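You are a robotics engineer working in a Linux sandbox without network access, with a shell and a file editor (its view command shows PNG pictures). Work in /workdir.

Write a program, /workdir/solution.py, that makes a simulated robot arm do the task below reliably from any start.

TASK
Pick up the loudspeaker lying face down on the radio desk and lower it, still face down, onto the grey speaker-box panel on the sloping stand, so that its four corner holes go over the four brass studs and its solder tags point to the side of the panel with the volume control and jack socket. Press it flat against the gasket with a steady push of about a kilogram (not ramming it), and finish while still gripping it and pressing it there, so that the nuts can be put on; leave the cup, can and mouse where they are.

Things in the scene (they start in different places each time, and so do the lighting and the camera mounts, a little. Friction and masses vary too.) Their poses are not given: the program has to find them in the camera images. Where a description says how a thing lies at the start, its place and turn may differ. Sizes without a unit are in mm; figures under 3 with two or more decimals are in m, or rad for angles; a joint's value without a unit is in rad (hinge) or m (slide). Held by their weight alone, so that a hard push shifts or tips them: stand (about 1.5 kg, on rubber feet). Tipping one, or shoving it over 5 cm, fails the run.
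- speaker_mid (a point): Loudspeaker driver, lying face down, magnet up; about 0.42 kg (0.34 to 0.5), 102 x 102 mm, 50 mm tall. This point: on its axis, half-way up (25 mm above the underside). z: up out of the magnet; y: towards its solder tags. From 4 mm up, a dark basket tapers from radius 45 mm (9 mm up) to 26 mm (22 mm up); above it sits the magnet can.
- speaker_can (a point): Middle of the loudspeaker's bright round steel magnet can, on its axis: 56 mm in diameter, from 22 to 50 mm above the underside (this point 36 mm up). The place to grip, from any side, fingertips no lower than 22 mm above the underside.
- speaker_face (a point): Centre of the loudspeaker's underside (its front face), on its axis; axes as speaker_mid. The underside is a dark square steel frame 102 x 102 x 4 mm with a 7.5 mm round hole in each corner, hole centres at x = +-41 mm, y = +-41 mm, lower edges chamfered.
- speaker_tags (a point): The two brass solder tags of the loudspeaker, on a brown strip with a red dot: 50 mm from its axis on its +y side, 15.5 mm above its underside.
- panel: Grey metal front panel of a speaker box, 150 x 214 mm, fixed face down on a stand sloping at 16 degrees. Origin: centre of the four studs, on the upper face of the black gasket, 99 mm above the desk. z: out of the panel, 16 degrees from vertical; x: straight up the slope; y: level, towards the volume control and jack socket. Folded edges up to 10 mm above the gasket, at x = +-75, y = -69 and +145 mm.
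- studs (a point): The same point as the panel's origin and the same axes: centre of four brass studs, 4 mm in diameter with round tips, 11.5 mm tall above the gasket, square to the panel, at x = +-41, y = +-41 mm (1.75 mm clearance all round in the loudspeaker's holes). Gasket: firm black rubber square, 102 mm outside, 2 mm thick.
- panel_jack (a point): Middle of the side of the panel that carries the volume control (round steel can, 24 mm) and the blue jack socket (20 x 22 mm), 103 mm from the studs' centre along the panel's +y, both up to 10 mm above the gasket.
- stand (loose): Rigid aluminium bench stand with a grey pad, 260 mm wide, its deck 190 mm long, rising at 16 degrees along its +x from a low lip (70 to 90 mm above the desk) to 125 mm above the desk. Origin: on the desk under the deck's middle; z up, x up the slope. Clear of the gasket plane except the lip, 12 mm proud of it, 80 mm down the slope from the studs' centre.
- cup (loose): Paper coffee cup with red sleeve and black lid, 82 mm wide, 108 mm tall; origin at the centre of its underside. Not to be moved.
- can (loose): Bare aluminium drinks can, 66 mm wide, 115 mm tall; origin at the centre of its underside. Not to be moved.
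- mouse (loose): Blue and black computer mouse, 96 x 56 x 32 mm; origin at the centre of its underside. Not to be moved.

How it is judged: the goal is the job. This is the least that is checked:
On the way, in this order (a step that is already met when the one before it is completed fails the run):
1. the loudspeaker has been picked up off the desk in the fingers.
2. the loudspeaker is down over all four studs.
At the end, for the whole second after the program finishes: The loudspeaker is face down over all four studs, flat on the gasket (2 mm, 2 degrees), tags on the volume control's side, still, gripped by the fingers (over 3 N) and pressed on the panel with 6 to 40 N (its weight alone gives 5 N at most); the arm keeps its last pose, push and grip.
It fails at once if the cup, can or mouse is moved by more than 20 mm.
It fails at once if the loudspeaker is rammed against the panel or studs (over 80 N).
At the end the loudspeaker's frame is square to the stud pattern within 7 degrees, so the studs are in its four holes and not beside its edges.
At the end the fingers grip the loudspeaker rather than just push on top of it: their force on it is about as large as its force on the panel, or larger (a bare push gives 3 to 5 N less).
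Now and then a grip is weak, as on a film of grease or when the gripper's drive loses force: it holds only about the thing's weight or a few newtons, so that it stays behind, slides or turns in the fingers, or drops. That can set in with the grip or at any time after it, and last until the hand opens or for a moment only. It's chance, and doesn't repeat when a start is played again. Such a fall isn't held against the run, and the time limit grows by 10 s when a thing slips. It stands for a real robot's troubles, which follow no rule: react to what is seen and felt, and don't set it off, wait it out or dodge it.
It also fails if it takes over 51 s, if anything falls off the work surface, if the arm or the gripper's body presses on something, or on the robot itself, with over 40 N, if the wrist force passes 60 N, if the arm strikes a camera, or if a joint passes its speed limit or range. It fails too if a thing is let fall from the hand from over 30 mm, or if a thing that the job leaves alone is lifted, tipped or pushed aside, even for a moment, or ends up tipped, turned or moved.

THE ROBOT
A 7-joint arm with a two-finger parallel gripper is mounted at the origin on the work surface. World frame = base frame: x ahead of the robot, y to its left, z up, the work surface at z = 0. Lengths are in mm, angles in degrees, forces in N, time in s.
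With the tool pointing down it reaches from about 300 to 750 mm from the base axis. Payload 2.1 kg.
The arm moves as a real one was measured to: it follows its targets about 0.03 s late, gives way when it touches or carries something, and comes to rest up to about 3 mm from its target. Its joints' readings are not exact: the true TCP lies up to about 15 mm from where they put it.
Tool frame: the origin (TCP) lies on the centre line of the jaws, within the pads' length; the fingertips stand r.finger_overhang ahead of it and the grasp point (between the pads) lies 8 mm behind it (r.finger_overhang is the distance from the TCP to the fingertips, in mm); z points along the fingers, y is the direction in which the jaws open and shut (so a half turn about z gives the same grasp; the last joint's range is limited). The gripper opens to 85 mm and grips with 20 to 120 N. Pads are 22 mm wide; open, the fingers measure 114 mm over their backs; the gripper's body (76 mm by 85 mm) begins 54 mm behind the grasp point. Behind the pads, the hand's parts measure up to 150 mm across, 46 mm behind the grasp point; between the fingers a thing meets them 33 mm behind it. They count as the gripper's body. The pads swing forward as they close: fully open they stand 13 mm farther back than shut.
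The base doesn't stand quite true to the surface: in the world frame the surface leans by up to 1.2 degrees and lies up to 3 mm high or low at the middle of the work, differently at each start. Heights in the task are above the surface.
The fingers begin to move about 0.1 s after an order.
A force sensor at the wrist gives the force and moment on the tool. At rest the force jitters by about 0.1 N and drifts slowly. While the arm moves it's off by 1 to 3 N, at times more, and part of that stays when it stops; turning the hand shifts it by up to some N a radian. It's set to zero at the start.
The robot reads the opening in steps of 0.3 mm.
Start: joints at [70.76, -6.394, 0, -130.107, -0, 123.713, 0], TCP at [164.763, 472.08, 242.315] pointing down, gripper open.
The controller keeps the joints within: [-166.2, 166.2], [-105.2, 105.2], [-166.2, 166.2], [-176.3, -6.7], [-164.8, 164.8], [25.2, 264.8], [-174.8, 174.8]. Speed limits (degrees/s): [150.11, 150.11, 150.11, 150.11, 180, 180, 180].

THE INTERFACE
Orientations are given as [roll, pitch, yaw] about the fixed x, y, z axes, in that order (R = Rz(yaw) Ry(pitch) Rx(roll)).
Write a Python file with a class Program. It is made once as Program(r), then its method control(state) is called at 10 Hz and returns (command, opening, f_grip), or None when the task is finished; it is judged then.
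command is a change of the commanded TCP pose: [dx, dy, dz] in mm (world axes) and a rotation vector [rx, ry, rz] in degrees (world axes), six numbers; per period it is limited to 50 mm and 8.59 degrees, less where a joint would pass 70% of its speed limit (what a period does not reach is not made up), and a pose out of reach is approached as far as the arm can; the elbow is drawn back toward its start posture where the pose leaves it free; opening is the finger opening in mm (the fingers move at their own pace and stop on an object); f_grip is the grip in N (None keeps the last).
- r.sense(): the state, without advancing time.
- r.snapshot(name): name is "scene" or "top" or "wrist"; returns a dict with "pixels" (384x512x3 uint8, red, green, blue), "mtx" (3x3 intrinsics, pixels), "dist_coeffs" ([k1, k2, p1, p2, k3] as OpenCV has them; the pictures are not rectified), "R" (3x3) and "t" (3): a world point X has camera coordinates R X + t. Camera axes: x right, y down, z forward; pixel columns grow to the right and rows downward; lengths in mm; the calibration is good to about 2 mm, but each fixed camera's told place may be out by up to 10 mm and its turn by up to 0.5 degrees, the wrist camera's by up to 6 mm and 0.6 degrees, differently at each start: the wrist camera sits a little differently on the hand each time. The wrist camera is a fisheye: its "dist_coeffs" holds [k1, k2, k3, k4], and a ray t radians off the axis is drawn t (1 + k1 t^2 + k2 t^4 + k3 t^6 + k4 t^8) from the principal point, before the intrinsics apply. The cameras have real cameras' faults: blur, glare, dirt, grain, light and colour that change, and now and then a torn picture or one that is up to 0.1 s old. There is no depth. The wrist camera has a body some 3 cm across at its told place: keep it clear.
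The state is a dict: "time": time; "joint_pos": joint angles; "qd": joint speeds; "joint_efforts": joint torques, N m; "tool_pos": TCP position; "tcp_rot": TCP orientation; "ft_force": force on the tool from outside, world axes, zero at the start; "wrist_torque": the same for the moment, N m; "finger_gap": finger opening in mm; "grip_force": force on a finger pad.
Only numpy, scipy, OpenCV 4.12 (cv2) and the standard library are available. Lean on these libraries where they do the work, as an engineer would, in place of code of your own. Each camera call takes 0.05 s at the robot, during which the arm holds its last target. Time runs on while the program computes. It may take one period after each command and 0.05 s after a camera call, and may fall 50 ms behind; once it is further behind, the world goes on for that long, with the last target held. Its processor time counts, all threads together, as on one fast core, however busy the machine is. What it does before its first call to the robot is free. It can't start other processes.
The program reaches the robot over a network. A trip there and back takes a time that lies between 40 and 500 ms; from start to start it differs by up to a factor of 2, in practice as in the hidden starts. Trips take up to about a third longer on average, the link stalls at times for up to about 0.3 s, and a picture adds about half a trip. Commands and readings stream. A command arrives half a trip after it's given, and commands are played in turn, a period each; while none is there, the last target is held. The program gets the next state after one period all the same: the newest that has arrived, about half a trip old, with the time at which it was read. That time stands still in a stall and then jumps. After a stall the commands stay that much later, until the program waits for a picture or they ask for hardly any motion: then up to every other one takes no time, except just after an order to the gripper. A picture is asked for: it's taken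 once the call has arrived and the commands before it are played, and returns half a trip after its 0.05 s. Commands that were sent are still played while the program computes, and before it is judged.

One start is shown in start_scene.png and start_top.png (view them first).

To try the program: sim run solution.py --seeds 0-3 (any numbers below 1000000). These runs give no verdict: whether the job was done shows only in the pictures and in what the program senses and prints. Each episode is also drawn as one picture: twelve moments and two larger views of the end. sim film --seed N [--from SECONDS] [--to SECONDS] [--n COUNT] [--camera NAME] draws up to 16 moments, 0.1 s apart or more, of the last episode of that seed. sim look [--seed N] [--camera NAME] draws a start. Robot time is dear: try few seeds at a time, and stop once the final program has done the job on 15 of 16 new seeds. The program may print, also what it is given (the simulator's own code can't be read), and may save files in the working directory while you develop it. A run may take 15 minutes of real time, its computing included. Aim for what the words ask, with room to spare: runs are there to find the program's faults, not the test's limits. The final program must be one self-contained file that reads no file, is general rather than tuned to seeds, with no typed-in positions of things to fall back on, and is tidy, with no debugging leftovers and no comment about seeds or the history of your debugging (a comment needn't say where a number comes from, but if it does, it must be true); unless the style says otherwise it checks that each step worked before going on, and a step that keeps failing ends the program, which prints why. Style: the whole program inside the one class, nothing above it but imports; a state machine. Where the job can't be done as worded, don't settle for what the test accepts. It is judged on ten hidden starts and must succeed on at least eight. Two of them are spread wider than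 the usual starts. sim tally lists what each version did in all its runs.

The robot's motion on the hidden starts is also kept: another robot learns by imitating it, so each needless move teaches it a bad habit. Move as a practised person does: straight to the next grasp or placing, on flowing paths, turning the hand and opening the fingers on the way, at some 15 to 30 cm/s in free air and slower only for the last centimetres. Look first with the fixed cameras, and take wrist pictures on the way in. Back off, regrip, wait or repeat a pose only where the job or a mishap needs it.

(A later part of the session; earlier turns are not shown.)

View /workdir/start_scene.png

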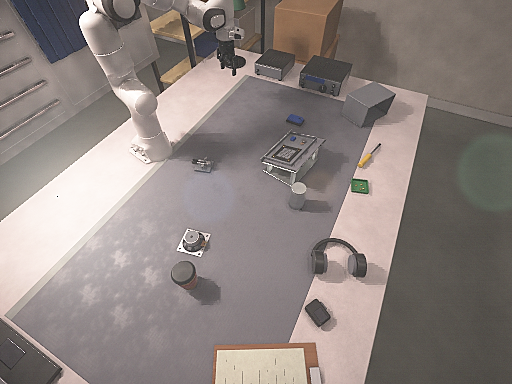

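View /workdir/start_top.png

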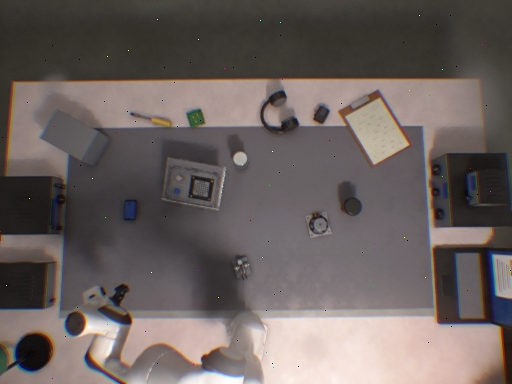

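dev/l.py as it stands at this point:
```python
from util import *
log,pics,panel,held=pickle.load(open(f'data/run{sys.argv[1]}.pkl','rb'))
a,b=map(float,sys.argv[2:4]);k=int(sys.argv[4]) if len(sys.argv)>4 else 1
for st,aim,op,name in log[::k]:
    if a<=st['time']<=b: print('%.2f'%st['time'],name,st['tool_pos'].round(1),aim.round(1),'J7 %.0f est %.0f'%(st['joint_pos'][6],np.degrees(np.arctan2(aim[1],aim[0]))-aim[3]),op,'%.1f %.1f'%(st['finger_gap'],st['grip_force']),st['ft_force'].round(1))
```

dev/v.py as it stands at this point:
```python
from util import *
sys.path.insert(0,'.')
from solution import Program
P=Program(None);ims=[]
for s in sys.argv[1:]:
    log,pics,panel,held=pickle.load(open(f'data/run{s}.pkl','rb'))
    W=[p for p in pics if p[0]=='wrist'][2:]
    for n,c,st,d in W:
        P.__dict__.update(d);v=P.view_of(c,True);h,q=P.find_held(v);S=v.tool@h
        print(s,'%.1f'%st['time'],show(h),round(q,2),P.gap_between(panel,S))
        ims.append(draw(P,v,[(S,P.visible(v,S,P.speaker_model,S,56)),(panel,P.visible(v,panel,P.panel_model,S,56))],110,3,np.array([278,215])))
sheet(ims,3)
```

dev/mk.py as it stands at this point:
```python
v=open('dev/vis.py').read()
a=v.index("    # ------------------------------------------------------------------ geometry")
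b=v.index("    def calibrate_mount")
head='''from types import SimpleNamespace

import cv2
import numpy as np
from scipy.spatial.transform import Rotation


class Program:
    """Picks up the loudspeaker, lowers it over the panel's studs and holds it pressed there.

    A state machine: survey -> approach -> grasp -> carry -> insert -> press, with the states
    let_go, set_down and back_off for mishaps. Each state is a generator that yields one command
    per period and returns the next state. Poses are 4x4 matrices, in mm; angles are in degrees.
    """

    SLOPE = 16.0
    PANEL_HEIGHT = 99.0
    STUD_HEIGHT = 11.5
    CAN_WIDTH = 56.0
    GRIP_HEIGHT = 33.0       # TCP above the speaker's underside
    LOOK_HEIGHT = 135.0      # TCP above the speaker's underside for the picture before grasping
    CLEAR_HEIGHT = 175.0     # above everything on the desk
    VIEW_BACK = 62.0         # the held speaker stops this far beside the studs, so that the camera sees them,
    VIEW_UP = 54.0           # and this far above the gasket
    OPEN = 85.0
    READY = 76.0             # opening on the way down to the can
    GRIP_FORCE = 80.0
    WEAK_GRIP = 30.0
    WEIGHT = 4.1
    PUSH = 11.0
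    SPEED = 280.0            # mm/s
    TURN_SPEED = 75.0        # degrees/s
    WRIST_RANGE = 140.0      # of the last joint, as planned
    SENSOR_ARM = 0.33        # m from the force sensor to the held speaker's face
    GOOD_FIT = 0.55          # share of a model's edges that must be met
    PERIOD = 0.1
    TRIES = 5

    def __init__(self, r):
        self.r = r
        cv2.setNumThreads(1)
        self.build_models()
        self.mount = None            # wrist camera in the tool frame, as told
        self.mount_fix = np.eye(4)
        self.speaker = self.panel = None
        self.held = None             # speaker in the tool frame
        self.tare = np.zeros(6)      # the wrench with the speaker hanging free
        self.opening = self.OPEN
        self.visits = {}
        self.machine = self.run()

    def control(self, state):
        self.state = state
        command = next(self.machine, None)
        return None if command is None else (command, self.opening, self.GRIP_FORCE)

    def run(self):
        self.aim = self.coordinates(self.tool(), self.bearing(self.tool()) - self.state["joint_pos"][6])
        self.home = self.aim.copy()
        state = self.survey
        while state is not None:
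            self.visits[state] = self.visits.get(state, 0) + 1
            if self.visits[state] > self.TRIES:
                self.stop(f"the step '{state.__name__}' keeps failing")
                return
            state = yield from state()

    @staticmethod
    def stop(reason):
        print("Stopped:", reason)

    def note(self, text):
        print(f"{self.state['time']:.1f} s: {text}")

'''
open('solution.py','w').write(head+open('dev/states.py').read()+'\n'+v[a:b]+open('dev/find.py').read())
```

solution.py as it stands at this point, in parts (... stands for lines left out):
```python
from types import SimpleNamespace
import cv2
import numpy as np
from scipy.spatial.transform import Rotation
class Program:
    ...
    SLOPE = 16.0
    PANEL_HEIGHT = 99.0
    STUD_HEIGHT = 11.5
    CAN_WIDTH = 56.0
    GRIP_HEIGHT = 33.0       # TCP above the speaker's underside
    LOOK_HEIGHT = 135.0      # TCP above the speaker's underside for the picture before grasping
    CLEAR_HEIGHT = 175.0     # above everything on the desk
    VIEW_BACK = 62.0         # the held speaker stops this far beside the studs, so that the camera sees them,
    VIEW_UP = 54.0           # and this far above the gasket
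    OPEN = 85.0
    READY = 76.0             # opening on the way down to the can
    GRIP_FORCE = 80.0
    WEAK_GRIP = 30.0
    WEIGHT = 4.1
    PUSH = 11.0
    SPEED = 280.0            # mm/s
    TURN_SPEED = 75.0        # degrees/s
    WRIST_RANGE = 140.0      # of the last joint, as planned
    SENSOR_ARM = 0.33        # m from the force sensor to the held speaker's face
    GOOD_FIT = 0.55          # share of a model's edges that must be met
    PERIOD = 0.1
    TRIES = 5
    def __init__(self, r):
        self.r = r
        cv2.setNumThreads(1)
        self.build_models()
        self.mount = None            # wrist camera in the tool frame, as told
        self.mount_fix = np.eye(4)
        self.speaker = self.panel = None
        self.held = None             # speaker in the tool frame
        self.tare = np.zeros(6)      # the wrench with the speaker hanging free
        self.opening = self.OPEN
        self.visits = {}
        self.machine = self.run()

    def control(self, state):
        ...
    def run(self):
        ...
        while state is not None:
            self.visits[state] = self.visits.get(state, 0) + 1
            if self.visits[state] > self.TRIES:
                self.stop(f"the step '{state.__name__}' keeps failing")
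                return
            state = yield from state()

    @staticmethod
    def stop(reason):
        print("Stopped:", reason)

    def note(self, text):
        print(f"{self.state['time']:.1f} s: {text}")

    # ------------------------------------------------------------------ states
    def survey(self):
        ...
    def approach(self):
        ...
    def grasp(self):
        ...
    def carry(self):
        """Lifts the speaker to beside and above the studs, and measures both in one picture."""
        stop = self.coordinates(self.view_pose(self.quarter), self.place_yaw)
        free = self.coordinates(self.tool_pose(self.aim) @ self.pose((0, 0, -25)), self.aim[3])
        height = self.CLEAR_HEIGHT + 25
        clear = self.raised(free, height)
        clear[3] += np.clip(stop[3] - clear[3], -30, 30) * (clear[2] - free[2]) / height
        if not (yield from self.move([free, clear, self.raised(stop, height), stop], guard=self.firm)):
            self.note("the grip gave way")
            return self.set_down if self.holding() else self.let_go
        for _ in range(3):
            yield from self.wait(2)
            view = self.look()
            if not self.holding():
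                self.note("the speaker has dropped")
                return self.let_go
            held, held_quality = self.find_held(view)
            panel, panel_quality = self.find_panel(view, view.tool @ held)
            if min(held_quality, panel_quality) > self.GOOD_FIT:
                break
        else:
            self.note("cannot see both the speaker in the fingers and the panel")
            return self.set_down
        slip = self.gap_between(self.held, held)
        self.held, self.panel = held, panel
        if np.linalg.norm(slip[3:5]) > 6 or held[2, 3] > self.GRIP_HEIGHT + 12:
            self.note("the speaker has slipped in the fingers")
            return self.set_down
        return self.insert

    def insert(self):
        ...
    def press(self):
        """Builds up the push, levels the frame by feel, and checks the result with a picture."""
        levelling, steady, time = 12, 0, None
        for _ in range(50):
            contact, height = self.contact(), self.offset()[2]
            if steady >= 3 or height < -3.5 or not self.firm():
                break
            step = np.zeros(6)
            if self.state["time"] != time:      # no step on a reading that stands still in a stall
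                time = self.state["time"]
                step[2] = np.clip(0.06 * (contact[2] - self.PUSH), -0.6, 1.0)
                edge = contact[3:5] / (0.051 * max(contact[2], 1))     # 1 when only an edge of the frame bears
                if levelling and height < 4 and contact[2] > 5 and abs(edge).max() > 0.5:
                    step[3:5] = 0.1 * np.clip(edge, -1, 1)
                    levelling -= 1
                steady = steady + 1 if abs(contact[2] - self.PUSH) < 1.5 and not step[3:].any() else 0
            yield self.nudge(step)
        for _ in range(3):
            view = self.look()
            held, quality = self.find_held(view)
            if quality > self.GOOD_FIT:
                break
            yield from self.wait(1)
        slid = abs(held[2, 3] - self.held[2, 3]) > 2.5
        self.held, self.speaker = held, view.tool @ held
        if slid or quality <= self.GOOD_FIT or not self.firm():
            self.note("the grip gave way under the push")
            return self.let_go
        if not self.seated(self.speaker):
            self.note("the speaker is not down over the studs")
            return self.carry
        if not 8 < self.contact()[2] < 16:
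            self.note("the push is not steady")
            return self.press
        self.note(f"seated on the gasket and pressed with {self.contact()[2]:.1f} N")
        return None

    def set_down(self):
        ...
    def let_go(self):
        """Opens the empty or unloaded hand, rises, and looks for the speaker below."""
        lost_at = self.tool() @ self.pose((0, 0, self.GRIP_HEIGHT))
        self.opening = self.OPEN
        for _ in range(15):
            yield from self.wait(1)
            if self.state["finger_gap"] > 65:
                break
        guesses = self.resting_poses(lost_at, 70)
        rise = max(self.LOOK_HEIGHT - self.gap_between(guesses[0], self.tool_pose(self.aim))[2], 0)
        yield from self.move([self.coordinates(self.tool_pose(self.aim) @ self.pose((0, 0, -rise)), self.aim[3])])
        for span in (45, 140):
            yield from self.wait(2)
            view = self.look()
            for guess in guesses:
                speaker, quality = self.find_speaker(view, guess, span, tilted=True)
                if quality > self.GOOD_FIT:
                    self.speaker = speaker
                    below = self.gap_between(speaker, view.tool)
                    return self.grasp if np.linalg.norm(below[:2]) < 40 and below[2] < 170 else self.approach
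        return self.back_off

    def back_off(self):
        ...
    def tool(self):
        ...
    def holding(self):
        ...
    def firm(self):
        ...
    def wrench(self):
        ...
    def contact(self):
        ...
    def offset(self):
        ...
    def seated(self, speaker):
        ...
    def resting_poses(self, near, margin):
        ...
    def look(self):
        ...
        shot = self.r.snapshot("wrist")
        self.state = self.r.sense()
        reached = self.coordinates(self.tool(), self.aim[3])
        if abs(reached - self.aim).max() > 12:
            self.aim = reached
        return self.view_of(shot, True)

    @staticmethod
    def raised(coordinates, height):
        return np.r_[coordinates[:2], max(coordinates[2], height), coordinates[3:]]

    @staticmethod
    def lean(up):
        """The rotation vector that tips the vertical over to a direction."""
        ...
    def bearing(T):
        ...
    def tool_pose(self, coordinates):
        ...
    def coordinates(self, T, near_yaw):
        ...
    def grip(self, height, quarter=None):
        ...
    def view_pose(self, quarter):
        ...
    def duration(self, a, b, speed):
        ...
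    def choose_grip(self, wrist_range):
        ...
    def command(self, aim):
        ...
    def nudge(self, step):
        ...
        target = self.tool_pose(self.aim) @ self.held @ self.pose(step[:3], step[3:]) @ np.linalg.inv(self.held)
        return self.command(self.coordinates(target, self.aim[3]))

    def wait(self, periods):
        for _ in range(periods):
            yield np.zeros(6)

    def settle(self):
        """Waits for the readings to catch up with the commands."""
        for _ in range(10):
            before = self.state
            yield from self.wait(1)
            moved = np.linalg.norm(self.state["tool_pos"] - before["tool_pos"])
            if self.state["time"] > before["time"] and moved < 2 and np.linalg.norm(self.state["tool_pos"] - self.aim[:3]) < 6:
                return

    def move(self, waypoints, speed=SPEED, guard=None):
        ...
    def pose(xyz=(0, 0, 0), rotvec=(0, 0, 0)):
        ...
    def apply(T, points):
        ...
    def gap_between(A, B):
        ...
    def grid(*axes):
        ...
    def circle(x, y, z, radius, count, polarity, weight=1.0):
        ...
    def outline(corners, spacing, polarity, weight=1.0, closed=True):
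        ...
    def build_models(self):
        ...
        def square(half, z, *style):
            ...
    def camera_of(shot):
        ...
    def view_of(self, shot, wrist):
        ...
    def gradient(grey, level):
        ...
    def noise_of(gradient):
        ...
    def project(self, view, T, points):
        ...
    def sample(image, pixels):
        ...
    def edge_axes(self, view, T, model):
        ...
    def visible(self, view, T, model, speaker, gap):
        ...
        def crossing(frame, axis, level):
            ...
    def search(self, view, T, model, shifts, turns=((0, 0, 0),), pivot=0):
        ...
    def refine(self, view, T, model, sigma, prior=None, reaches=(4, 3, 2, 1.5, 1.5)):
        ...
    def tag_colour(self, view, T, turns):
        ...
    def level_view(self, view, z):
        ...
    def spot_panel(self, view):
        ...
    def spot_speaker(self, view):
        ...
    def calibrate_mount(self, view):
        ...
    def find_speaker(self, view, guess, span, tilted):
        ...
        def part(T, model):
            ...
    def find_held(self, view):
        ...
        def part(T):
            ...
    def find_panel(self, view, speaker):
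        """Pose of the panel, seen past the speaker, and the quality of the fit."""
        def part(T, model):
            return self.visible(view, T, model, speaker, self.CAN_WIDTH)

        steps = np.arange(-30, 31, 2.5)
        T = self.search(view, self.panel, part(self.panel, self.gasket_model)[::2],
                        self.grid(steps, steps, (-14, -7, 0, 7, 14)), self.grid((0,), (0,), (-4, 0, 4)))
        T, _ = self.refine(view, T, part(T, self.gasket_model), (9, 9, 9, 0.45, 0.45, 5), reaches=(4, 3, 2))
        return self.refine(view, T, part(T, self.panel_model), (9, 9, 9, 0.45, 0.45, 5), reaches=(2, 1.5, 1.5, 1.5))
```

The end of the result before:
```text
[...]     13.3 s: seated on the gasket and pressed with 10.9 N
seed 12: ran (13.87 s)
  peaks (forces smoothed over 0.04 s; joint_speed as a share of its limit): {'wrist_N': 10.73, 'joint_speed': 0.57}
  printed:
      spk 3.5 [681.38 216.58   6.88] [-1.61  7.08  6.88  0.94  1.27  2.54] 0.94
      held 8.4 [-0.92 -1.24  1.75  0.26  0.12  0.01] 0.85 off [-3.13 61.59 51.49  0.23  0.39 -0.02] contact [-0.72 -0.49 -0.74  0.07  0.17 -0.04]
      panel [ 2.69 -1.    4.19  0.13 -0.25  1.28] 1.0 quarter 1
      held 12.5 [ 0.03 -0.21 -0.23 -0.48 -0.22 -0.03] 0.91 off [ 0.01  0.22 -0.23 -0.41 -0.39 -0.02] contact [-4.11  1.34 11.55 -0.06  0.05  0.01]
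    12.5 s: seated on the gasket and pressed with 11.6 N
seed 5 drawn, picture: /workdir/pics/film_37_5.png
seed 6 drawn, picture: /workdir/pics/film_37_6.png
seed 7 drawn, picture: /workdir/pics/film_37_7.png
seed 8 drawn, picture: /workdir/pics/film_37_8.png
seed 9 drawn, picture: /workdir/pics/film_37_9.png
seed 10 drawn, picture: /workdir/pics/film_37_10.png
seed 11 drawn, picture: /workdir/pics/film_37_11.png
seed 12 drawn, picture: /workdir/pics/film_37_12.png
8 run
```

```bash
cd /workdir; python3 dev/l.py 9 4.6 9.5; python3 dev/l.py 6 9.3 16; python3 dev/v.py 5 6 7 8 9 10 >/dev/null
```

View /workdir/pics/film_37_9.png

```text
4.61 grasp [677.3 207.9  37.2] [678.2 207.6  37.7 -55.   -0.    0.1] J7 68 est 72 0.0 75.9 0.0 [-1.7 -0.5 -0.1]
4.71 grasp [677.7 208.   37.5] [678.2 207.6  37.7 -55.   -0.    0.1] J7 69 est 72 0.0 71.4 0.0 [-1.5 -0.7  0. ]
4.81 grasp [677.9 208.   37.5] [678.2 207.6  37.7 -55.   -0.    0.1] J7 69 est 72 0.0 57.1 0.1 [-1.6 -0.6  0.2]
4.91 carry [677.8 208.2  38.7] [678.2 207.6  40.  -55.   -0.    0.1] J7 69 est 72 0.0 54.0 86.2 [-1.3  0.  -3.4]
5.01 carry [677.7 208.2  38.1] [678.2 207.6  46.9 -54.6  -0.    0.1] J7 69 est 72 0.0 54.0 87.3 [-2.9 -0.6  0.4]
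5.10 carry [677.8 208.2  38.3] [678.2 207.6  58.4 -53.5  -0.    0.1] J7 69 est 71 0.0 54.0 86.6 [-1.7 -0.4 -4.9]
5.21 carry [678.5 208.1  41.8] [678.2 207.6  74.5 -51.7  -0.    0.1] J7 69 est 69 0.0 54.3 63.3 [-1.6 -0.6 -6.8]
5.31 carry [679.3 208.6  54.8] [678.2 207.6  95.2 -49.2  -0.    0.1] J7 68 est 66 0.0 54.3 44.3 [-1.1 -0.8 -6.7]
5.40 carry [679.8 209.   74.2] [678.2 207.4 112.7 -47.   -0.    0.1] J7 67 est 64 0.0 46.8 0.0 [-0.7 -0.7 -0.7]
5.51 carry [679.3 208.8  99.8] [678.1 207.3 122.7 -45.7  -0.    0.1] J7 64 est 63 0.0 30.0 0.0 [-2.1 -0.2  1. ]
5.61 carry [678.6 208.3 117.5] [678.1 207.3 126.4 -45.2  -0.    0.1] J7 62 est 62 0.0 13.7 0.0 [-1.3 -0.7  0.9]
5.70 let_go [678.3 207.9 125.5] [678.1 207.3 126.4 -45.2  -0.    0.1] J7 62 est 62 85.0 0.6 0.0 [-1.6 -1.1  0.6]
5.80 let_go [678.2 207.9 127. ] [678.1 207.3 126.4 -45.2  -0.    0.1] J7 61 est 62 85.0 0.0 0.0 [-1.6 -0.7 -0.4]
5.90 let_go [678.1 208.1 126.6] [678.1 207.3 126.4 -45.2  -0.    0.1] J7 61 est 62 85.0 3.6 0.0 [-1.7 -0.5 -0.6]
6.01 let_go [678.1 208.  126.6] [678.1 207.3 126.4 -45.2  -0.    0.1] J7 61 est 62 85.0 19.6 0.0 [-1.6 -0.5 -0.5]
6.10 let_go [678.1 207.9 126.5] [678.1 207.3 126.4 -45.2  -0.    0.1] J7 61 est 62 85.0 33.3 0.0 [-1.7 -0.5 -0.3]
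6.20 let_go [678.1 207.9 126.5] [678.1 207.3 126.4 -45.2  -0.    0.1] J7 61 est 62 85.0 48.2 0.0 [-1.7 -0.5 -0.5]
6.31 let_go [678.1 207.9 126.5] [678.1 207.3 126.4 -45.2  -0.    0.1] J7 61 est 62 85.0 64.1 0.0 [-1.7 -0.5 -0.4]
6.41 let_go [678.1 207.9 126.5] [678.1 207.3 127.2 -45.2  -0.    0.1] J7 61 est 62 85.0 77.8 0.0 [-1.6 -0.5 -0.5]
6.50 let_go [678.  207.9 126.4] [678.1 207.3 128.6 -45.2  -0.    0.1] J7 61 est 62 85.0 84.8 0.0 [-1.4 -0.5 -0.4]
6.60 let_go [678.1 207.9 126.5] [678.1 207.3 130.  -45.2  -0.    0.1] J7 61 est 62 85.0 85.1 0.0 [-1.7 -0.6 -0.6]
6.71 let_go [678.6 208.1 127.3] [678.1 207.3 131.4 -45.2  -0.    0.1] J7 61 est 62 85.0 85.1 0.0 [-1.4 -0.6 -0.8]
6.81 let_go [678.7 208.1 129. ] [678.1 207.3 132.9 -45.2  -0.    0.1] J7 61 est 62 85.0 85.1 0.0 [-1.7 -0.7 -0.3]
6.91 let_go [678.5 208.1 130.8] [678.1 207.3 134.3 -45.2  -0.    0.1] J7 62 est 62 85.0 85.1 0.0 [-1.5 -0.7 -0.3]
7.00 let_go [678.5 208.1 132.1] [678.1 207.3 135.  -45.2  -0.    0.1] J7 62 est 62 85.0 85.1 0.0 [-2.1 -0.7 -0.2]
7.11 let_go [678.6 208.1 133.3] [678.1 207.3 135.  -45.2  -0.    0.1] J7 62 est 62 85.0 85.1 0.0 [-1.4 -0.8 -0.5]
7.20 let_go [678.6 208.1 134.2] [678.1 207.3 135.  -45.2  -0.    0.1] J7 62 est 62 85.0 85.1 0.0 [-1.4 -0.8 -0.4]
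7.31 grasp [678.5 208.1 134.4] [678.2 207.4 133.4 -45.5  -0.    0.1] J7 62 est 63 76.0 85.1 0.0 [-1.6 -0.7 -0.7]
7.62 grasp [678.5 208.  134.4] [678.3 207.7 128.5 -46.5  -0.    0.1] J7 62 est 64 76.0 85.1 0.0 [-1.7 -0.6 -0.4]
7.72 grasp [678.2 208.  133.8] [678.5 208.  120.4 -47.7  -0.1   0.1] J7 62 est 65 76.0 80.6 0.0 [-1.6 -0.5  0.4]
7.82 grasp [677.4 207.7 130. ] [678.7 208.4 109.1 -49.   -0.1   0.1] J7 63 est 66 76.0 75.9 0.0 [-1.6 -0.3  0.2]
7.92 grasp [677.9 207.8 120.2] [678.9 208.8  94.4 -50.2  -0.1   0.1] J7 64 est 67 76.0 75.9 0.0 [-1.6 -0.6  0.4]
8.03 grasp [678.1 208.1 107.3] [679.1 209.1  78.2 -51.4  -0.1   0.1] J7 66 est 69 76.0 75.9 0.0 [-1.7 -0.7  0.3]
8.12 grasp [678.1 208.6  93.6] [679.2 209.4  63.6 -52.3  -0.1   0.1] J7 67 est 69 76.0 75.9 0.0 [-2.  -0.4  0.5]
8.22 grasp [678.1 209.2  77.4] [679.3 209.4  52.2 -52.6  -0.1   0.1] J7 68 est 70 76.0 75.9 0.0 [-0.7 -0.6 -0.7]
8.32 grasp [678.3 209.3  61.6] [679.2 209.4  44.1 -52.6  -0.1   0.1] J7 69 est 70 76.0 75.9 0.0 [-1.9 -0.7 -0.5]
8.42 grasp [678.3 209.3  51.2] [679.2 209.4  39.2 -52.6  -0.1   0.1] J7 69 est 70 76.0 75.9 0.0 [-2.  -0.5 -1.1]
8.53 grasp [678.3 209.1  42.7] [679.2 209.4  37.6 -52.6  -0.1   0.1] J7 69 est 70 76.0 75.9 0.0 [-2.2 -0.7 -0.5]
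8.62 grasp [678.3 209.1  38.4] [679.2 209.4  37.6 -52.6  -0.1   0.1] J7 69 est 70 0.0 75.9 0.0 [-1.9 -0.3 -0.4]
8.72 grasp [678.4 209.1  37.1] [679.2 209.4  37.6 -52.6  -0.1   0.1] J7 69 est 70 0.0 75.9 0.0 [-1.7 -0.3 -0.4]
8.82 grasp [678.9 209.3  37.6] [679.2 209.4  37.6 -52.6  -0.1   0.1] J7 69 est 70 0.0 72.5 0.0 [-1.5 -0.4 -0.3]
8.93 grasp [679.1 209.5  37.8] [679.2 209.4  37.6 -52.6  -0.1   0.1] J7 69 est 70 0.0 58.2 0.0 [-1.6 -0.4 -0.4]
9.03 carry [679.  209.6  38.9] [679.2 209.4  39.9 -52.6  -0.1   0.1] J7 69 est 70 0.0 54.0 86.2 [-1.7 -0.4 -3.9]
9.12 carry [678.9 209.7  38.4] [679.2 209.4  46.7 -52.2  -0.1   0.1] J7 69 est 69 0.0 54.0 87.2 [-2.8 -1.4  1.5]
9.22 carry [679.  209.7  38.5] [679.2 209.4  58.  -51.1  -0.1   0.1] J7 69 est 68 0.0 54.0 86.5 [-1.5 -0.8 -3.9]
9.32 carry [679.2 210.   40.9] [679.3 209.4  73.9 -49.4  -0.1   0.1] J7 69 est 67 0.0 54.0 86.4 [-2.  -0.6 -8.1]
9.42 carry [679.8 210.5  50.9] [679.3 209.4  94.3 -46.9  -0.1   0.1] J7 68 est 64 0.0 54.0 86.4 [-2.4 -0.5 -7.8]
9.36 insert [547.  312.6 188.1] [547.9 302.5 188.8  89.5  -0.5 -16.1] J7 -44 est -61 0.0 54.0 85.5 [-0.3  0.3 -3.5]
9.46 insert [548.1 309.2 187.3] [548.9 293.6 187.2  89.1  -0.4 -16.2] J7 -45 est -61 0.0 54.0 85.5 [-0.6  1.1 -3.5]
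9.56 insert [548.9 302.  185.9] [550.4 283.7 183.9  88.6  -0.2 -16.2] J7 -45 est -61 0.0 54.0 85.5 [-0.3  0.5 -3.6]
9.66 insert [549.7 292.5 184.5] [552.3 273.8 179.2  88.1   0.  -16.3] J7 -46 est -62 0.0 54.0 85.5 [-0.3  0.6 -3.5]
9.76 insert [550.9 282.2 181.5] [554.1 265.2 174.7  87.7   0.2 -16.3] J7 -47 est -62 0.0 54.0 85.5 [-0.8  0.1 -2.6]
9.81 insert [551.8 277.  179.1] [555.6 259.2 170.7  87.4   0.3 -16.4] J7 -47 est -62 0.0 54.0 85.5 [-0.4  0.2 -2.7]
9.95 insert [554.3 263.7 171.8] [556.8 255.8 167.   87.2   0.3 -16.4] J7 -48 est -63 0.0 54.0 85.5 [-0.5 -0.6 -4.3]
10.05 insert [555.3 257.6 168.4] [557.8 254.8 163.9  87.1   0.4 -16.4] J7 -48 est -63 0.0 54.0 85.5 [-0.4 -0.2 -3.1]
10.15 insert [556.  254.7 165.6] [558.1 254.8 162.7  87.1   0.4 -16.4] J7 -49 est -63 0.0 54.0 85.5 [-0.4 -0.3 -2.8]
10.26 insert [557.  253.8 162. ] [558.1 254.8 162.7  87.1   0.4 -16.4] J7 -49 est -63 0.0 54.0 85.5 [-0.  -0.1 -3.7]
10.36 insert [557.3 254.1 159.9] [558.1 254.8 162.7  87.1   0.4 -16.4] J7 -49 est -63 0.0 54.0 85.5 [-0.7  0.1 -3.8]
10.45 insert [557.3 254.6 160. ] [558.6 254.8 161.2  87.1   0.4 -16.4] J7 -49 est -63 0.0 54.0 85.5 [-0.7  0.3 -3.3]
10.48 insert [557.4 254.8 160.2] [559.  254.7 159.8  87.1   0.4 -16.4] J7 -49 est -63 0.0 54.0 85.5 [-0.4  0.5 -3.3]
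10.66 insert [557.7 254.2 160. ] [559.4 254.8 158.3  87.2   0.4 -16.4] J7 -49 est -63 0.0 54.0 85.5 [-0.7 -0.1 -2.9]
10.76 insert [557.8 254.  158.7] [559.8 254.8 156.9  87.2   0.4 -16.4] J7 -49 est -63 0.0 54.0 85.5 [-1.  -0.2 -3.2]
10.86 insert [558.1 254.1 156.8] [560.3 254.9 155.5  87.2   0.4 -16.4] J7 -49 est -63 0.0 54.0 85.5 [-0.5  0.  -3.1]
10.96 insert [558.4 254.2 155.1] [560.8 254.9 154.1  87.2   0.4 -16.4] J7 -49 est -63 0.0 54.0 85.5 [-0.8  0.1 -3.3]
11.06 insert [558.9 254.2 153.8] [561.3 254.9 152.6  87.2   0.4 -16.4] J7 -49 est -63 0.0 54.0 85.5 [-0.7  0.1 -3.3]
11.16 insert [559.4 254.2 152.6] [561.7 254.9 151.2  87.2   0.4 -16.4] J7 -49 est -63 0.0 54.0 85.5 [-0.2  0.1 -3.1]
11.26 insert [559.9 254.2 151.1] [562.1 254.9 149.8  87.2   0.4 -16.4] J7 -49 est -63 0.0 54.0 85.5 [-0.3  0.1 -3.3]
11.36 insert [560.3 254.2 149.6] [562.5 254.9 148.3  87.2   0.4 -16.4] J7 -49 est -63 0.0 54.0 85.5 [-0.6 -0.  -3.2]
11.46 insert [560.7 254.2 148.2] [563.  254.9 146.9  87.2   0.4 -16.4] J7 -49 est -63 0.0 54.0 85.5 [-0.6  0.3 -3. ]
11.55 insert [561.1 254.2 146.9] [563.2 254.9 146.   87.2   0.4 -16.4] J7 -49 est -63 0.0 54.0 85.5 [-0.4  0.1 -3.2]
11.65 insert [561.5 254.2 145.5] [563.4 254.9 145.5  87.2   0.4 -16.4] J7 -49 est -63 0.0 54.0 85.5 [-0.4 -0.1 -3.3]
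11.76 press [561.9 254.2 144.2] [563.5 254.9 144.9  87.2   0.4 -16.4] J7 -49 est -63 0.0 54.0 85.5 [-0.2  0.4 -3.2]
11.85 press [562.1 254.3 143.7] [563.7 254.9 144.4  87.2   0.4 -16.4] J7 -49 est -63 0.0 54.0 85.5 [-0.7  0.2 -2.8]
11.96 press [562.1 254.3 143.7] [563.9 254.9 143.8  87.2   0.4 -16.4] J7 -49 est -63 0.0 54.0 85.5 [-1.   0.  -2.6]
12.06 press [562.1 254.4 143.5] [564.  254.9 143.3  87.2   0.4 -16.4] J7 -49 est -63 0.0 54.0 85.6 [-2.   0.2 -1.3]
12.16 press [562.1 254.5 143.4] [564.2 254.9 142.8  87.2   0.4 -16.4] J7 -49 est -63 0.0 54.0 85.7 [-2.4  0.2 -0.6]
12.22 press [562.2 254.5 143.3] [564.3 254.9 142.4  87.2   0.4 -16.4] J7 -49 est -63 0.0 54.0 85.9 [-2.8  0.1  0. ]
12.22 press [562.2 254.5 143.3] [564.3 254.9 142.4  87.2   0.4 -16.4] J7 -49 est -63 0.0 54.0 85.9 [-2.8  0.1  0. ]
12.46 press [562.2 254.6 143.1] [564.3 254.9 142.   87.2   0.3 -16.5] J7 -49 est -63 0.0 54.0 86.0 [-3.6  0.   1.4]
12.56 press [562.2 254.7 143.1] [564.4 255.  141.7  87.1   0.2 -16.6] J7 -49 est -63 0.0 54.0 86.1 [-4.  -0.2  2.1]
12.66 press [562.2 254.7 143.1] [564.4 255.  141.4  87.1   0.2 -16.6] J7 -49 est -63 0.0 54.0 86.1 [-4.1 -0.3  2.1]
12.76 press [562.2 254.7 143. ] [564.5 255.  141.2  87.1   0.1 -16.7] J7 -49 est -63 0.0 54.0 86.2 [-4.6 -0.7  2.7]
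12.86 press [562.2 254.7 142.9] [564.5 255.  140.9  87.1   0.1 -16.8] J7 -49 est -63 0.0 54.0 86.3 [-5.1 -0.9  3.2]
12.95 press [562.2 254.7 142.9] [564.5 255.1 140.8  87.1   0.  -16.9] J7 -49 est -63 0.0 54.0 86.3 [-5.6 -1.2  3.8]
13.06 press [562.2 254.8 142.9] [564.5 255.1 140.6  87.1   0.  -16.9] J7 -49 est -63 0.0 54.0 86.4 [-5.9 -1.5  3.9]
13.16 press [562.1 254.8 142.8] [564.5 255.1 140.6  87.1   0.  -17. ] J7 -49 est -63 0.0 54.0 86.6 [-7.3 -1.9  5.8]
13.26 press [562.1 254.8 142.7] [564.5 255.1 140.6  87.1   0.  -17. ] J7 -49 est -63 0.0 54.0 86.7 [-7.2 -2.   6.6]
13.36 press [562.1 254.8 142.7] [564.4 255.1 140.7  87.1   0.  -17. ] J7 -49 est -63 0.0 54.0 86.9 [-8.  -2.4  8.1]
13.46 press [562.1 254.8 142.7] [564.4 255.1 140.8  87.1   0.  -17. ] J7 -49 est -63 0.0 54.0 86.9 [-7.8 -2.3  8.2]
13.55 press [562.1 254.8 142.7] [564.4 255.1 140.9  87.1   0.  -17. ] J7 -49 est -63 0.0 54.0 86.9 [-7.9 -2.3  8.1]
13.65 press [562.1 254.8 142.7] [564.3 255.1 141.   87.1   0.  -17. ] J7 -49 est -63 0.0 54.0 86.8 [-7.5 -2.2  7.9]
13.76 press [562.1 254.8 142.7] [564.3 255.1 141.   87.1   0.  -17. ] J7 -49 est -63 0.0 54.0 86.8 [-7.4 -2.1  7.6]
13.86 press [562.1 254.8 142.7] [564.4 255.1 141.1  87.1   0.  -16.9] J7 -49 est -63 0.0 54.0 86.8 [-7.2 -2.   7.4]
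13.96 press [562.1 254.8 142.7] [564.4 255.1 141.2  87.1   0.  -16.8] J7 -49 est -63 0.0 54.0 86.8 [-7.1 -1.8  7. ]
14.05 press [562.1 254.8 142.7] [564.4 255.1 141.2  87.1   0.1 -16.8] J7 -49 est -63 0.0 54.0 86.8 [-7.1 -1.7  6.9]
14.16 press [562.1 254.8 142.7] [564.4 255.1 141.2  87.1   0.1 -16.8] J7 -49 est -63 0.0 54.0 86.7 [-6.8 -1.7  6.7]
14.26 press [562.1 254.8 142.7] [564.4 255.1 141.2  87.1   0.1 -16.8] J7 -49 est -63 0.0 54.0 86.7 [-6.6 -1.5  6.3]
14.36 press [562.1 254.8 142.7] [564.4 255.1 141.1  87.1   0.1 -16.8] J7 -49 est -63 0.0 54.0 86.6 [-6.1 -1.2  5.9]
14.46  [562.1 254.8 142.7] [564.4 255.1 141.1  87.1   0.1 -16.8] J7 -49 est -63 0.0 54.0 86.6 [-5.9 -1.   5.5]
```

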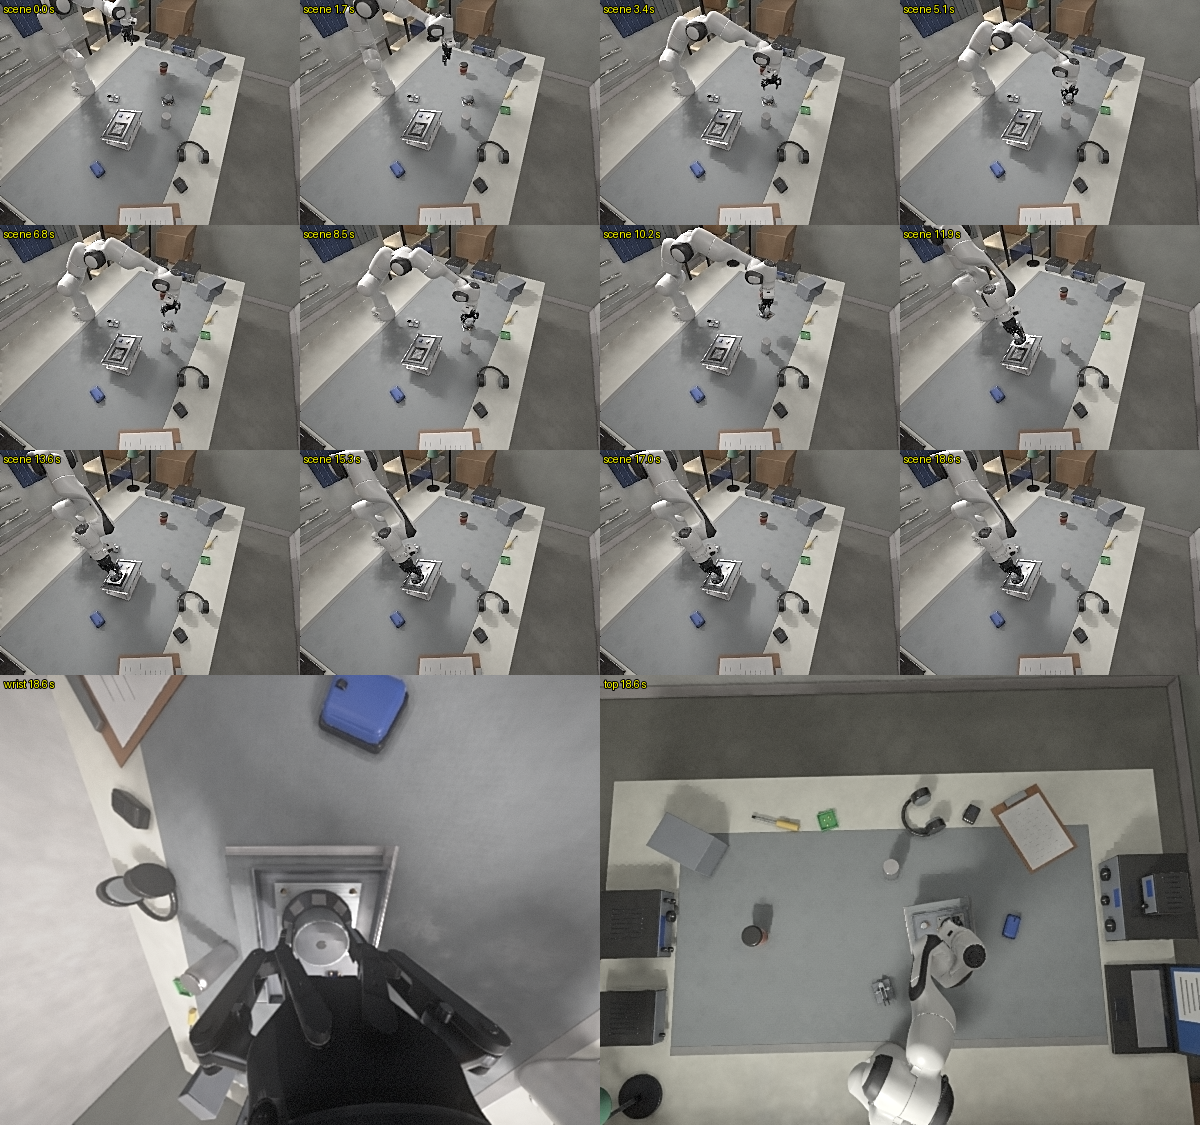

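```bash
cd /workdir; python3 - <<'E'
s=open('dev/states.py').read()
s=s.replace("levelling, steady, time = 12, 0, None","levelling, steady, time = 10, 0, None").replace("if steady >= 3 or","if steady >= 4 or")
s=s.replace('''                if levelling and height < 4 and contact[2] > 5 and abs(edge).max() > 0.5:
                    step[3:5] = 0.1 * np.clip(edge, -1, 1)
                    levelling -= 1
                steady = steady + 1 if abs(contact[2] - self.PUSH) < 1.5 and not step[3:].any() else 0
''','''                if levelling and height < 4 and contact[2] > 4:
                    step[3:5] = 0.1 * np.clip(edge, -1, 1) * (abs(edge) > 0.5)
                    levelling -= 1
                steady = steady + 1 if abs(contact[2] - self.PUSH) < 1.2 and not step[3:].any() else 0
''')
s=s.replace('''        self.opening = self.OPEN
        for _ in range(15):
            yield from self.wait(1)
            if self.state["finger_gap"] > 65:
                break
''','''        self.opening = self.OPEN
        if self.holding():
            yield from self.wait_open(68)
''').replace('''        rise = max(self.LOOK_HEIGHT - self.gap_between(guesses[0], self.tool_pose(self.aim))[2], 0)
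        yield from self.move([self.coordinates(self.tool_pose(self.aim) @ self.pose((0, 0, -rise)), self.aim[3])])
''','''        rise = self.LOOK_HEIGHT - self.gap_between(guesses[0], self.tool_pose(self.aim))[2]
        if rise > 20:
            yield from self.move([self.backed(rise)])
        yield from self.wait_open(80)
''').replace("free = self.coordinates(self.tool_pose(self.aim) @ self.pose((0, 0, -25)), self.aim[3])","free = self.backed(25)")
s=s.replace('''    def settle(self):''','''    def wait_open(self, gap):
        for _ in range(15):
            if self.state["finger_gap"] > gap:
                return
            yield from self.wait(1)

    def settle(self):''').replace('''    @staticmethod
    def raised(''','''    def backed(self, distance):
        return self.coordinates(self.tool_pose(self.aim) @ self.pose((0, 0, -distance)), self.aim[3])

    @staticmethod
    def raised(''')
open('dev/states.py','w').write(s)
f=open('dev/find.py').read().replace("(-14, -7, 0, 7, 14)","np.arange(-21, 22, 7)");open('dev/find.py','w').write(f)
E
python3 dev/mk.py
cat > dev/inject.py <<'E'

Base2=Program
class Program(Base2):
    n=0;left=None
    def control(s,st):
        c=Base2.control(s,st)
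        if c is None: return c
        if s.LOG[-1][3]==WHEN[0]: s.n+=1
        if s.n==WHEN[1] and s.left is None: s.left=WHEN[2];print('INJECT',st['time'],st['tool_pos'])
        if s.left: s.left-=1;return c[0],60,c[2]
        return c
E
cat > dev/inj.sh <<'E'
cd /workdir; (cat solution.py dev/tail.py; echo "WHEN=('$2',$3,${4:-3})"; cat dev/inject.py) > dev/run_inject.py
sim run dev/run_inject.py --seeds $1 | tee dev/last.txt | grep -v FILE
awk '/^seed [0-9]+:/{s=$2} /FILE/{print s,$2}' dev/last.txt | tr -d : | while read s f; do mv $f data/run$s.pkl; done
E
bash dev/inj.sh 13 carry 9; bash dev/inj.sh 14 carry 14; bash dev/inj.sh 15 carry 22;  bash dev/inj.sh 16 insert 14
```

```text
seed 13: ran (19.97 s, 0.16 s of it while the program computed)
  peaks (forces smoothed over 0.04 s; joint_speed as a share of its limit): {'wrist_N': 11.78, 'joint_speed': 0.3}
  printed:
      spk 2.9 [561.96 242.81   9.46] [-8.21 -7.32  9.46  0.04 -0.   -5.3 ] 0.94
    INJECT 5.225 [563.43 240.1  147.26]
    5.7 s: the grip gave way
      spk 7.5 [569.23 193.87   8.97] [ 10.95  -5.94   8.97   0.31   0.41 -72.63] 0.97
      spk 8.8 [569.98 194.02   9.01] [ 0.77 -0.04  0.05 -0.16 -0.48 -0.04] 0.97
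      held 13.2 [-0.02  1.21  1.09 -0.18 -0.36 -0.07] 0.87 off [-2.23 63.88 51.03 -0.28  0.09 -0.01] contact [-0.92 -0.16 -0.82  0.05  0.07  0.01]
      panel [ 1.98  2.4  -1.7   0.34  0.02  3.54] 1.0 quarter 1
      held 18.6 [-0.04 -0.27  0.01 -0.43  0.09 -0.15] 0.9 off [ 0.06 -0.2  -0.54 -0.46 -0.12 -0.09] contact [-3.45  1.18 11.06 -0.12  0.24  0.01]
    18.6 s: seated on the gasket and pressed with 11.1 N
seed 13 drawn, picture: /workdir/pics/film_38_13.png
1 run
seed 14: ran (15.11 s, 0.33 s of it while the program computed)
  peaks (forces smoothed over 0.04 s; joint_speed as a share of its limit): {'wrist_N': 10.56, 'joint_speed': 0.3}
  printed:
      spk 3.6 [687.48 115.01   8.28] [-13.81   0.15   8.28  -0.27   1.58   1.35] 0.93
    INJECT 6.425 [653.86  46.68 199.22]
    7.0 s: the grip gave way
      spk 8.7 [610.83 -81.16 149.07] [ 25.19  10.75   7.37  -9.36 -20.48  -2.18] 0.12
      spk 8.7 [571.21 -44.25 -33.61] [ -37.04   14.8   -33.61   19.77    1.16 -137.18] 0.25
      spk 9.2 [ 521.31 -158.19   97.98] [ -20.17 -108.05  -12.37    4.88   12.66 -135.37] 0.21
      spk 9.2 [734.62 -91.86 -10.6 ] [127.6   57.98 -10.6  -18.39 -14.46 -52.81] 0.13
    Stopped: no face-down speaker in view
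seed 14 drawn, picture: /workdir/pics/film_39_14.png
1 run
seed 15: ran (20.9 s, 0.19 s of it while the program computed)
  peaks (forces smoothed over 0.04 s; joint_speed as a share of its limit): {'wrist_N': 10.78, 'joint_speed': 0.27}
  printed:
      spk 4.2 [ 579.43 -211.13    2.21] [ 2.54 13.79  2.21  1.    0.73  2.7 ] 0.95
    INJECT 7.925 [527.81   3.47 197.68]
    8.7 s: the grip gave way
      spk 10.9 [499.61 155.87 116.56] [ -33.3   -19.49    9.66    7.78   -6.91 -105.94] 0.98
      spk 12.2 [499.67 155.03 117.33] [ 0.61 -0.55  0.8  -0.21 -0.04 -0.11] 0.96
      held 15.4 [ 0.05 -1.03 -0.99 -0.49 -0.33  0.09] 0.79 off [-1.57 61.01 50.   -0.42  0.03  0.03] contact [ 0.09  0.49 -0.08  0.06 -0.07 -0.07]
      panel [-4.26  7.07  5.63  0.26  0.26 -2.65] 1.0 quarter 1
      held 19.6 [-0.01 -0.19 -0.54 -0.92 -0.02 -0.07] 0.76 off [ 0.06 -0.31  0.29 -0.99 -0.   -0.07] contact [-3.74 -1.07 10.78  0.02 -0.11  0.03]
    19.6 s: seated on the gasket and pressed with 10.8 N
seed 15 drawn, picture: /workdir/pics/film_40_15.png
1 run
seed 16: ran (23.65 s, 0.17 s of it while the program computed)
  peaks (forces smoothed over 0.04 s; joint_speed as a share of its limit): {'wrist_N': 9.6, 'joint_speed': 0.36}
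  printed:
      spk 3.6 [675.1  181.58   8.96] [  3.61 -14.9    8.96  -0.1    0.8   -5.56] 0.95
      held 8.8 [-0.22  0.15  1.31 -0.36  0.63  0.14] 0.91 off [60.31  2.63 49.72 -0.08  0.86  0.22] contact [-1.1   1.13 -0.05 -0.22 -0.06 -0.06]
      panel [-0.12 -0.2   5.49  0.09 -0.53  1.  ] 1.0 quarter 0
    INJECT 10.1 [ 596.07 -378.04  164.41]
      held 12.7 [-12.01  -0.4  -12.9   -1.01   6.02  -0.83] 0.66 off [-10.37  -1.67   7.8   -1.07   5.89  -0.82] contact [ 0.12 -0.18 10.67  0.03  0.03 -0.01]
    12.7 s: the grip gave way under the push
      spk 14.4 [ 595.72 -378.96  116.56] [-11.81  -0.75   3.36  -0.46   9.06   0.66] 0.91
      held 17.5 [-0.42  0.24 -0.02  0.09  0.27  0.12] 0.91 off [59.66  0.39 50.73 -0.16  0.58  0.08] contact [-0.13 -0.04 -0.4  -0.    0.09 -0.02]
      panel [ 0.03 -0.45  0.35 -0.03 -0.2   0.1 ] 1.0 quarter 0
      held 22.3 [-0.39  0.06 -0.09 -0.01  0.7  -0.  ] 0.91 off [ 0.12  0.43  0.16 -0.38  1.18 -0.01] contact [-2.21  1.61 10.52  0.15  0.1  -0.11]
    22.3 s: seated on the gasket and pressed with 10.5 N
seed 16 drawn, picture: /workdir/pics/film_41_16.png
1 run
```

```bash
cd /workdir; sim film --seed 14 --from 6.4 --to 9 --n 12 --camera scene; python3 dev/l.py 14 6 9
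```

View /workdir/pics/film_39_14.png

```text
picture: /workdir/pics/part_0_14.png
6.02 carry [684.5 110.  159.9] [667.9  79.5 192.9  20.7  -0.5  -3. ] J7 -27 est -14 0.0 53.8 86.2 [-0.2  1.1 -2.7]
6.12 carry [680.   99.1 178.7] [658.6  61.  198.4  14.   -0.3  -3.9] J7 -22 est -9 0.0 53.8 86.2 [ 0.5  1.4 -3.6]
6.22 carry [672.6  84.6 188.9] [647.7  39.2 200.    6.7  -0.2  -4.9] J7 -17 est -3 0.0 53.8 86.2 [ 1.6  0.7 -4.8]
6.33 carry [664.3  67.6 195.8] [636.2  16.1 200.   -0.7   0.   -5.9] J7 -12 est 2 0.0 53.8 86.2 [-0.7  0.8 -4.6]
6.42 carry [653.9  46.7 199.2] [624.6  -7.  200.   -8.1   0.2  -7. ] J7 -7 est 7 0.0 53.8 86.2 [ 0.5  1.4 -3.2]
6.53 carry [641.7  22.5 198.8] [613.1 -30.1 200.  -15.5   0.4  -8. ] J7 -2 est 13 0.0 53.8 86.2 [ 1.2  1.4 -4.5]
6.62 carry [629.6  -1.6 197.4] [601.5 -53.2 200.  -22.9   0.6  -9.1] J7 3 est 18 0.0 53.8 86.1 [ 0.9  0.7 -5. ]
6.72 carry [618.8 -24.2 198.8] [593.4 -69.4 200.  -28.1   0.7  -9.8] J7 8 est 21 0.0 59.9 0.0 [-0.   1.2 -0.4]
6.83 carry [607.1 -46.7 201.5] [588.8 -78.7 200.  -31.    0.8 -10.2] J7 13 est 23 0.0 59.9 0.0 [ 0.   0.7 -0.8]
6.92 carry [595.5 -67.9 201. ] [587.1 -82.1 200.  -32.1   0.8 -10.4] J7 16 est 24 0.0 59.9 0.0 [-0.5 -0.8 -0.7]
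7.02 set_down [589.2 -79.  199.8] [587.5 -81.2 200.8 -31.7   0.8 -10.3] J7 18 est 24 0.0 49.3 0.0 [-1.  -0.5 -0.4]
7.12 set_down [586.9 -82.6 199.5] [588.7 -78.9 202.  -30.8   0.8 -10.2] J7 19 est 23 0.0 33.0 0.0 [-0.4  0.1 -0.3]
7.22 set_down [587.1 -81.6 199.8] [589.4 -77.6 202.7 -30.2   0.8 -10.2] J7 19 est 23 0.0 17.9 0.0 [ 0.   0.2 -0.1]
7.33 set_down [588.3 -78.9 200.6] [589.6 -77.1 202.9 -30.    0.8 -10.2] J7 19 est 23 0.0 3.1 0.0 [-0.2  0.7  0. ]
7.42 let_go [589.4 -76.4 201.9] [589.3 -77.1 204.8 -30.    0.8 -10.2] J7 18 est 23 85.0 0.0 0.0 [-0.   0.6 -0.4]
7.53 let_go [589.7 -75.9 202.5] [588.2 -77.2 210.6 -30.    0.8 -10.2] J7 18 est 23 85.0 0.0 0.0 [ 0.   0.6 -0.3]
7.62 let_go [589.8 -76.4 202.8] [586.5 -77.3 220.2 -30.    0.8 -10.2] J7 18 est 23 85.0 0.0 0.0 [-0.3  0.5 -0.7]
7.72 let_go [589.7 -76.7 205.2] [584.4 -77.5 231.7 -30.    0.8 -10.2] J7 18 est 22 85.0 10.9 0.0 [ 0.3  0.3 -1.5]
7.83 let_go [588.7 -76.6 213.5] [582.4 -77.7 243.2 -30.    0.8 -10.2] J7 18 est 22 85.0 27.2 0.0 [ 0.6  1.  -0.9]
7.92 let_go [586.6 -76.7 225.5] [580.3 -77.8 254.7 -30.    0.8 -10.2] J7 19 est 22 85.0 42.0 0.0 [ 0.3  0.9 -0.4]
8.01 let_go [584.5 -76.9 236.3] [578.6 -77.9 264.2 -30.    0.8 -10.2] J7 19 est 22 85.0 54.3 0.0 [0.1 1.4 0.9]
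8.12 let_go [581.9 -77.1 249.7] [577.6 -78.  270.  -30.    0.8 -10.2] J7 19 est 22 85.0 71.1 0.0 [ 0.4  0.8 -0.1]
8.22 let_go [580.3 -77.1 259.2] [577.2 -78.  271.9 -30.    0.8 -10.2] J7 20 est 22 85.0 83.2 0.0 [ 0.4  1.  -0.4]
8.32 let_go [578.5 -77.2 268.4] [577.2 -78.  271.9 -30.    0.8 -10.2] J7 20 est 22 85.0 85.1 0.0 [-0.2  0.6  0.8]
8.42 let_go [577.5 -77.3 272. ] [577.2 -78.  271.9 -30.    0.8 -10.2] J7 20 est 22 85.0 85.1 0.0 [-0.2  0.1  0.6]
8.53 let_go [577.3 -77.2 272.1] [577.2 -78.  271.9 -30.    0.8 -10.2] J7 20 est 22 85.0 85.1 0.0 [ 0.1  0.5 -0.2]
8.95 let_go [577.2 -77.2 272.1] [577.2 -78.  271.9 -30.    0.8 -10.2] J7 20 est 22 85.0 85.1 0.0 [ 0.   0.7 -0.2]
```

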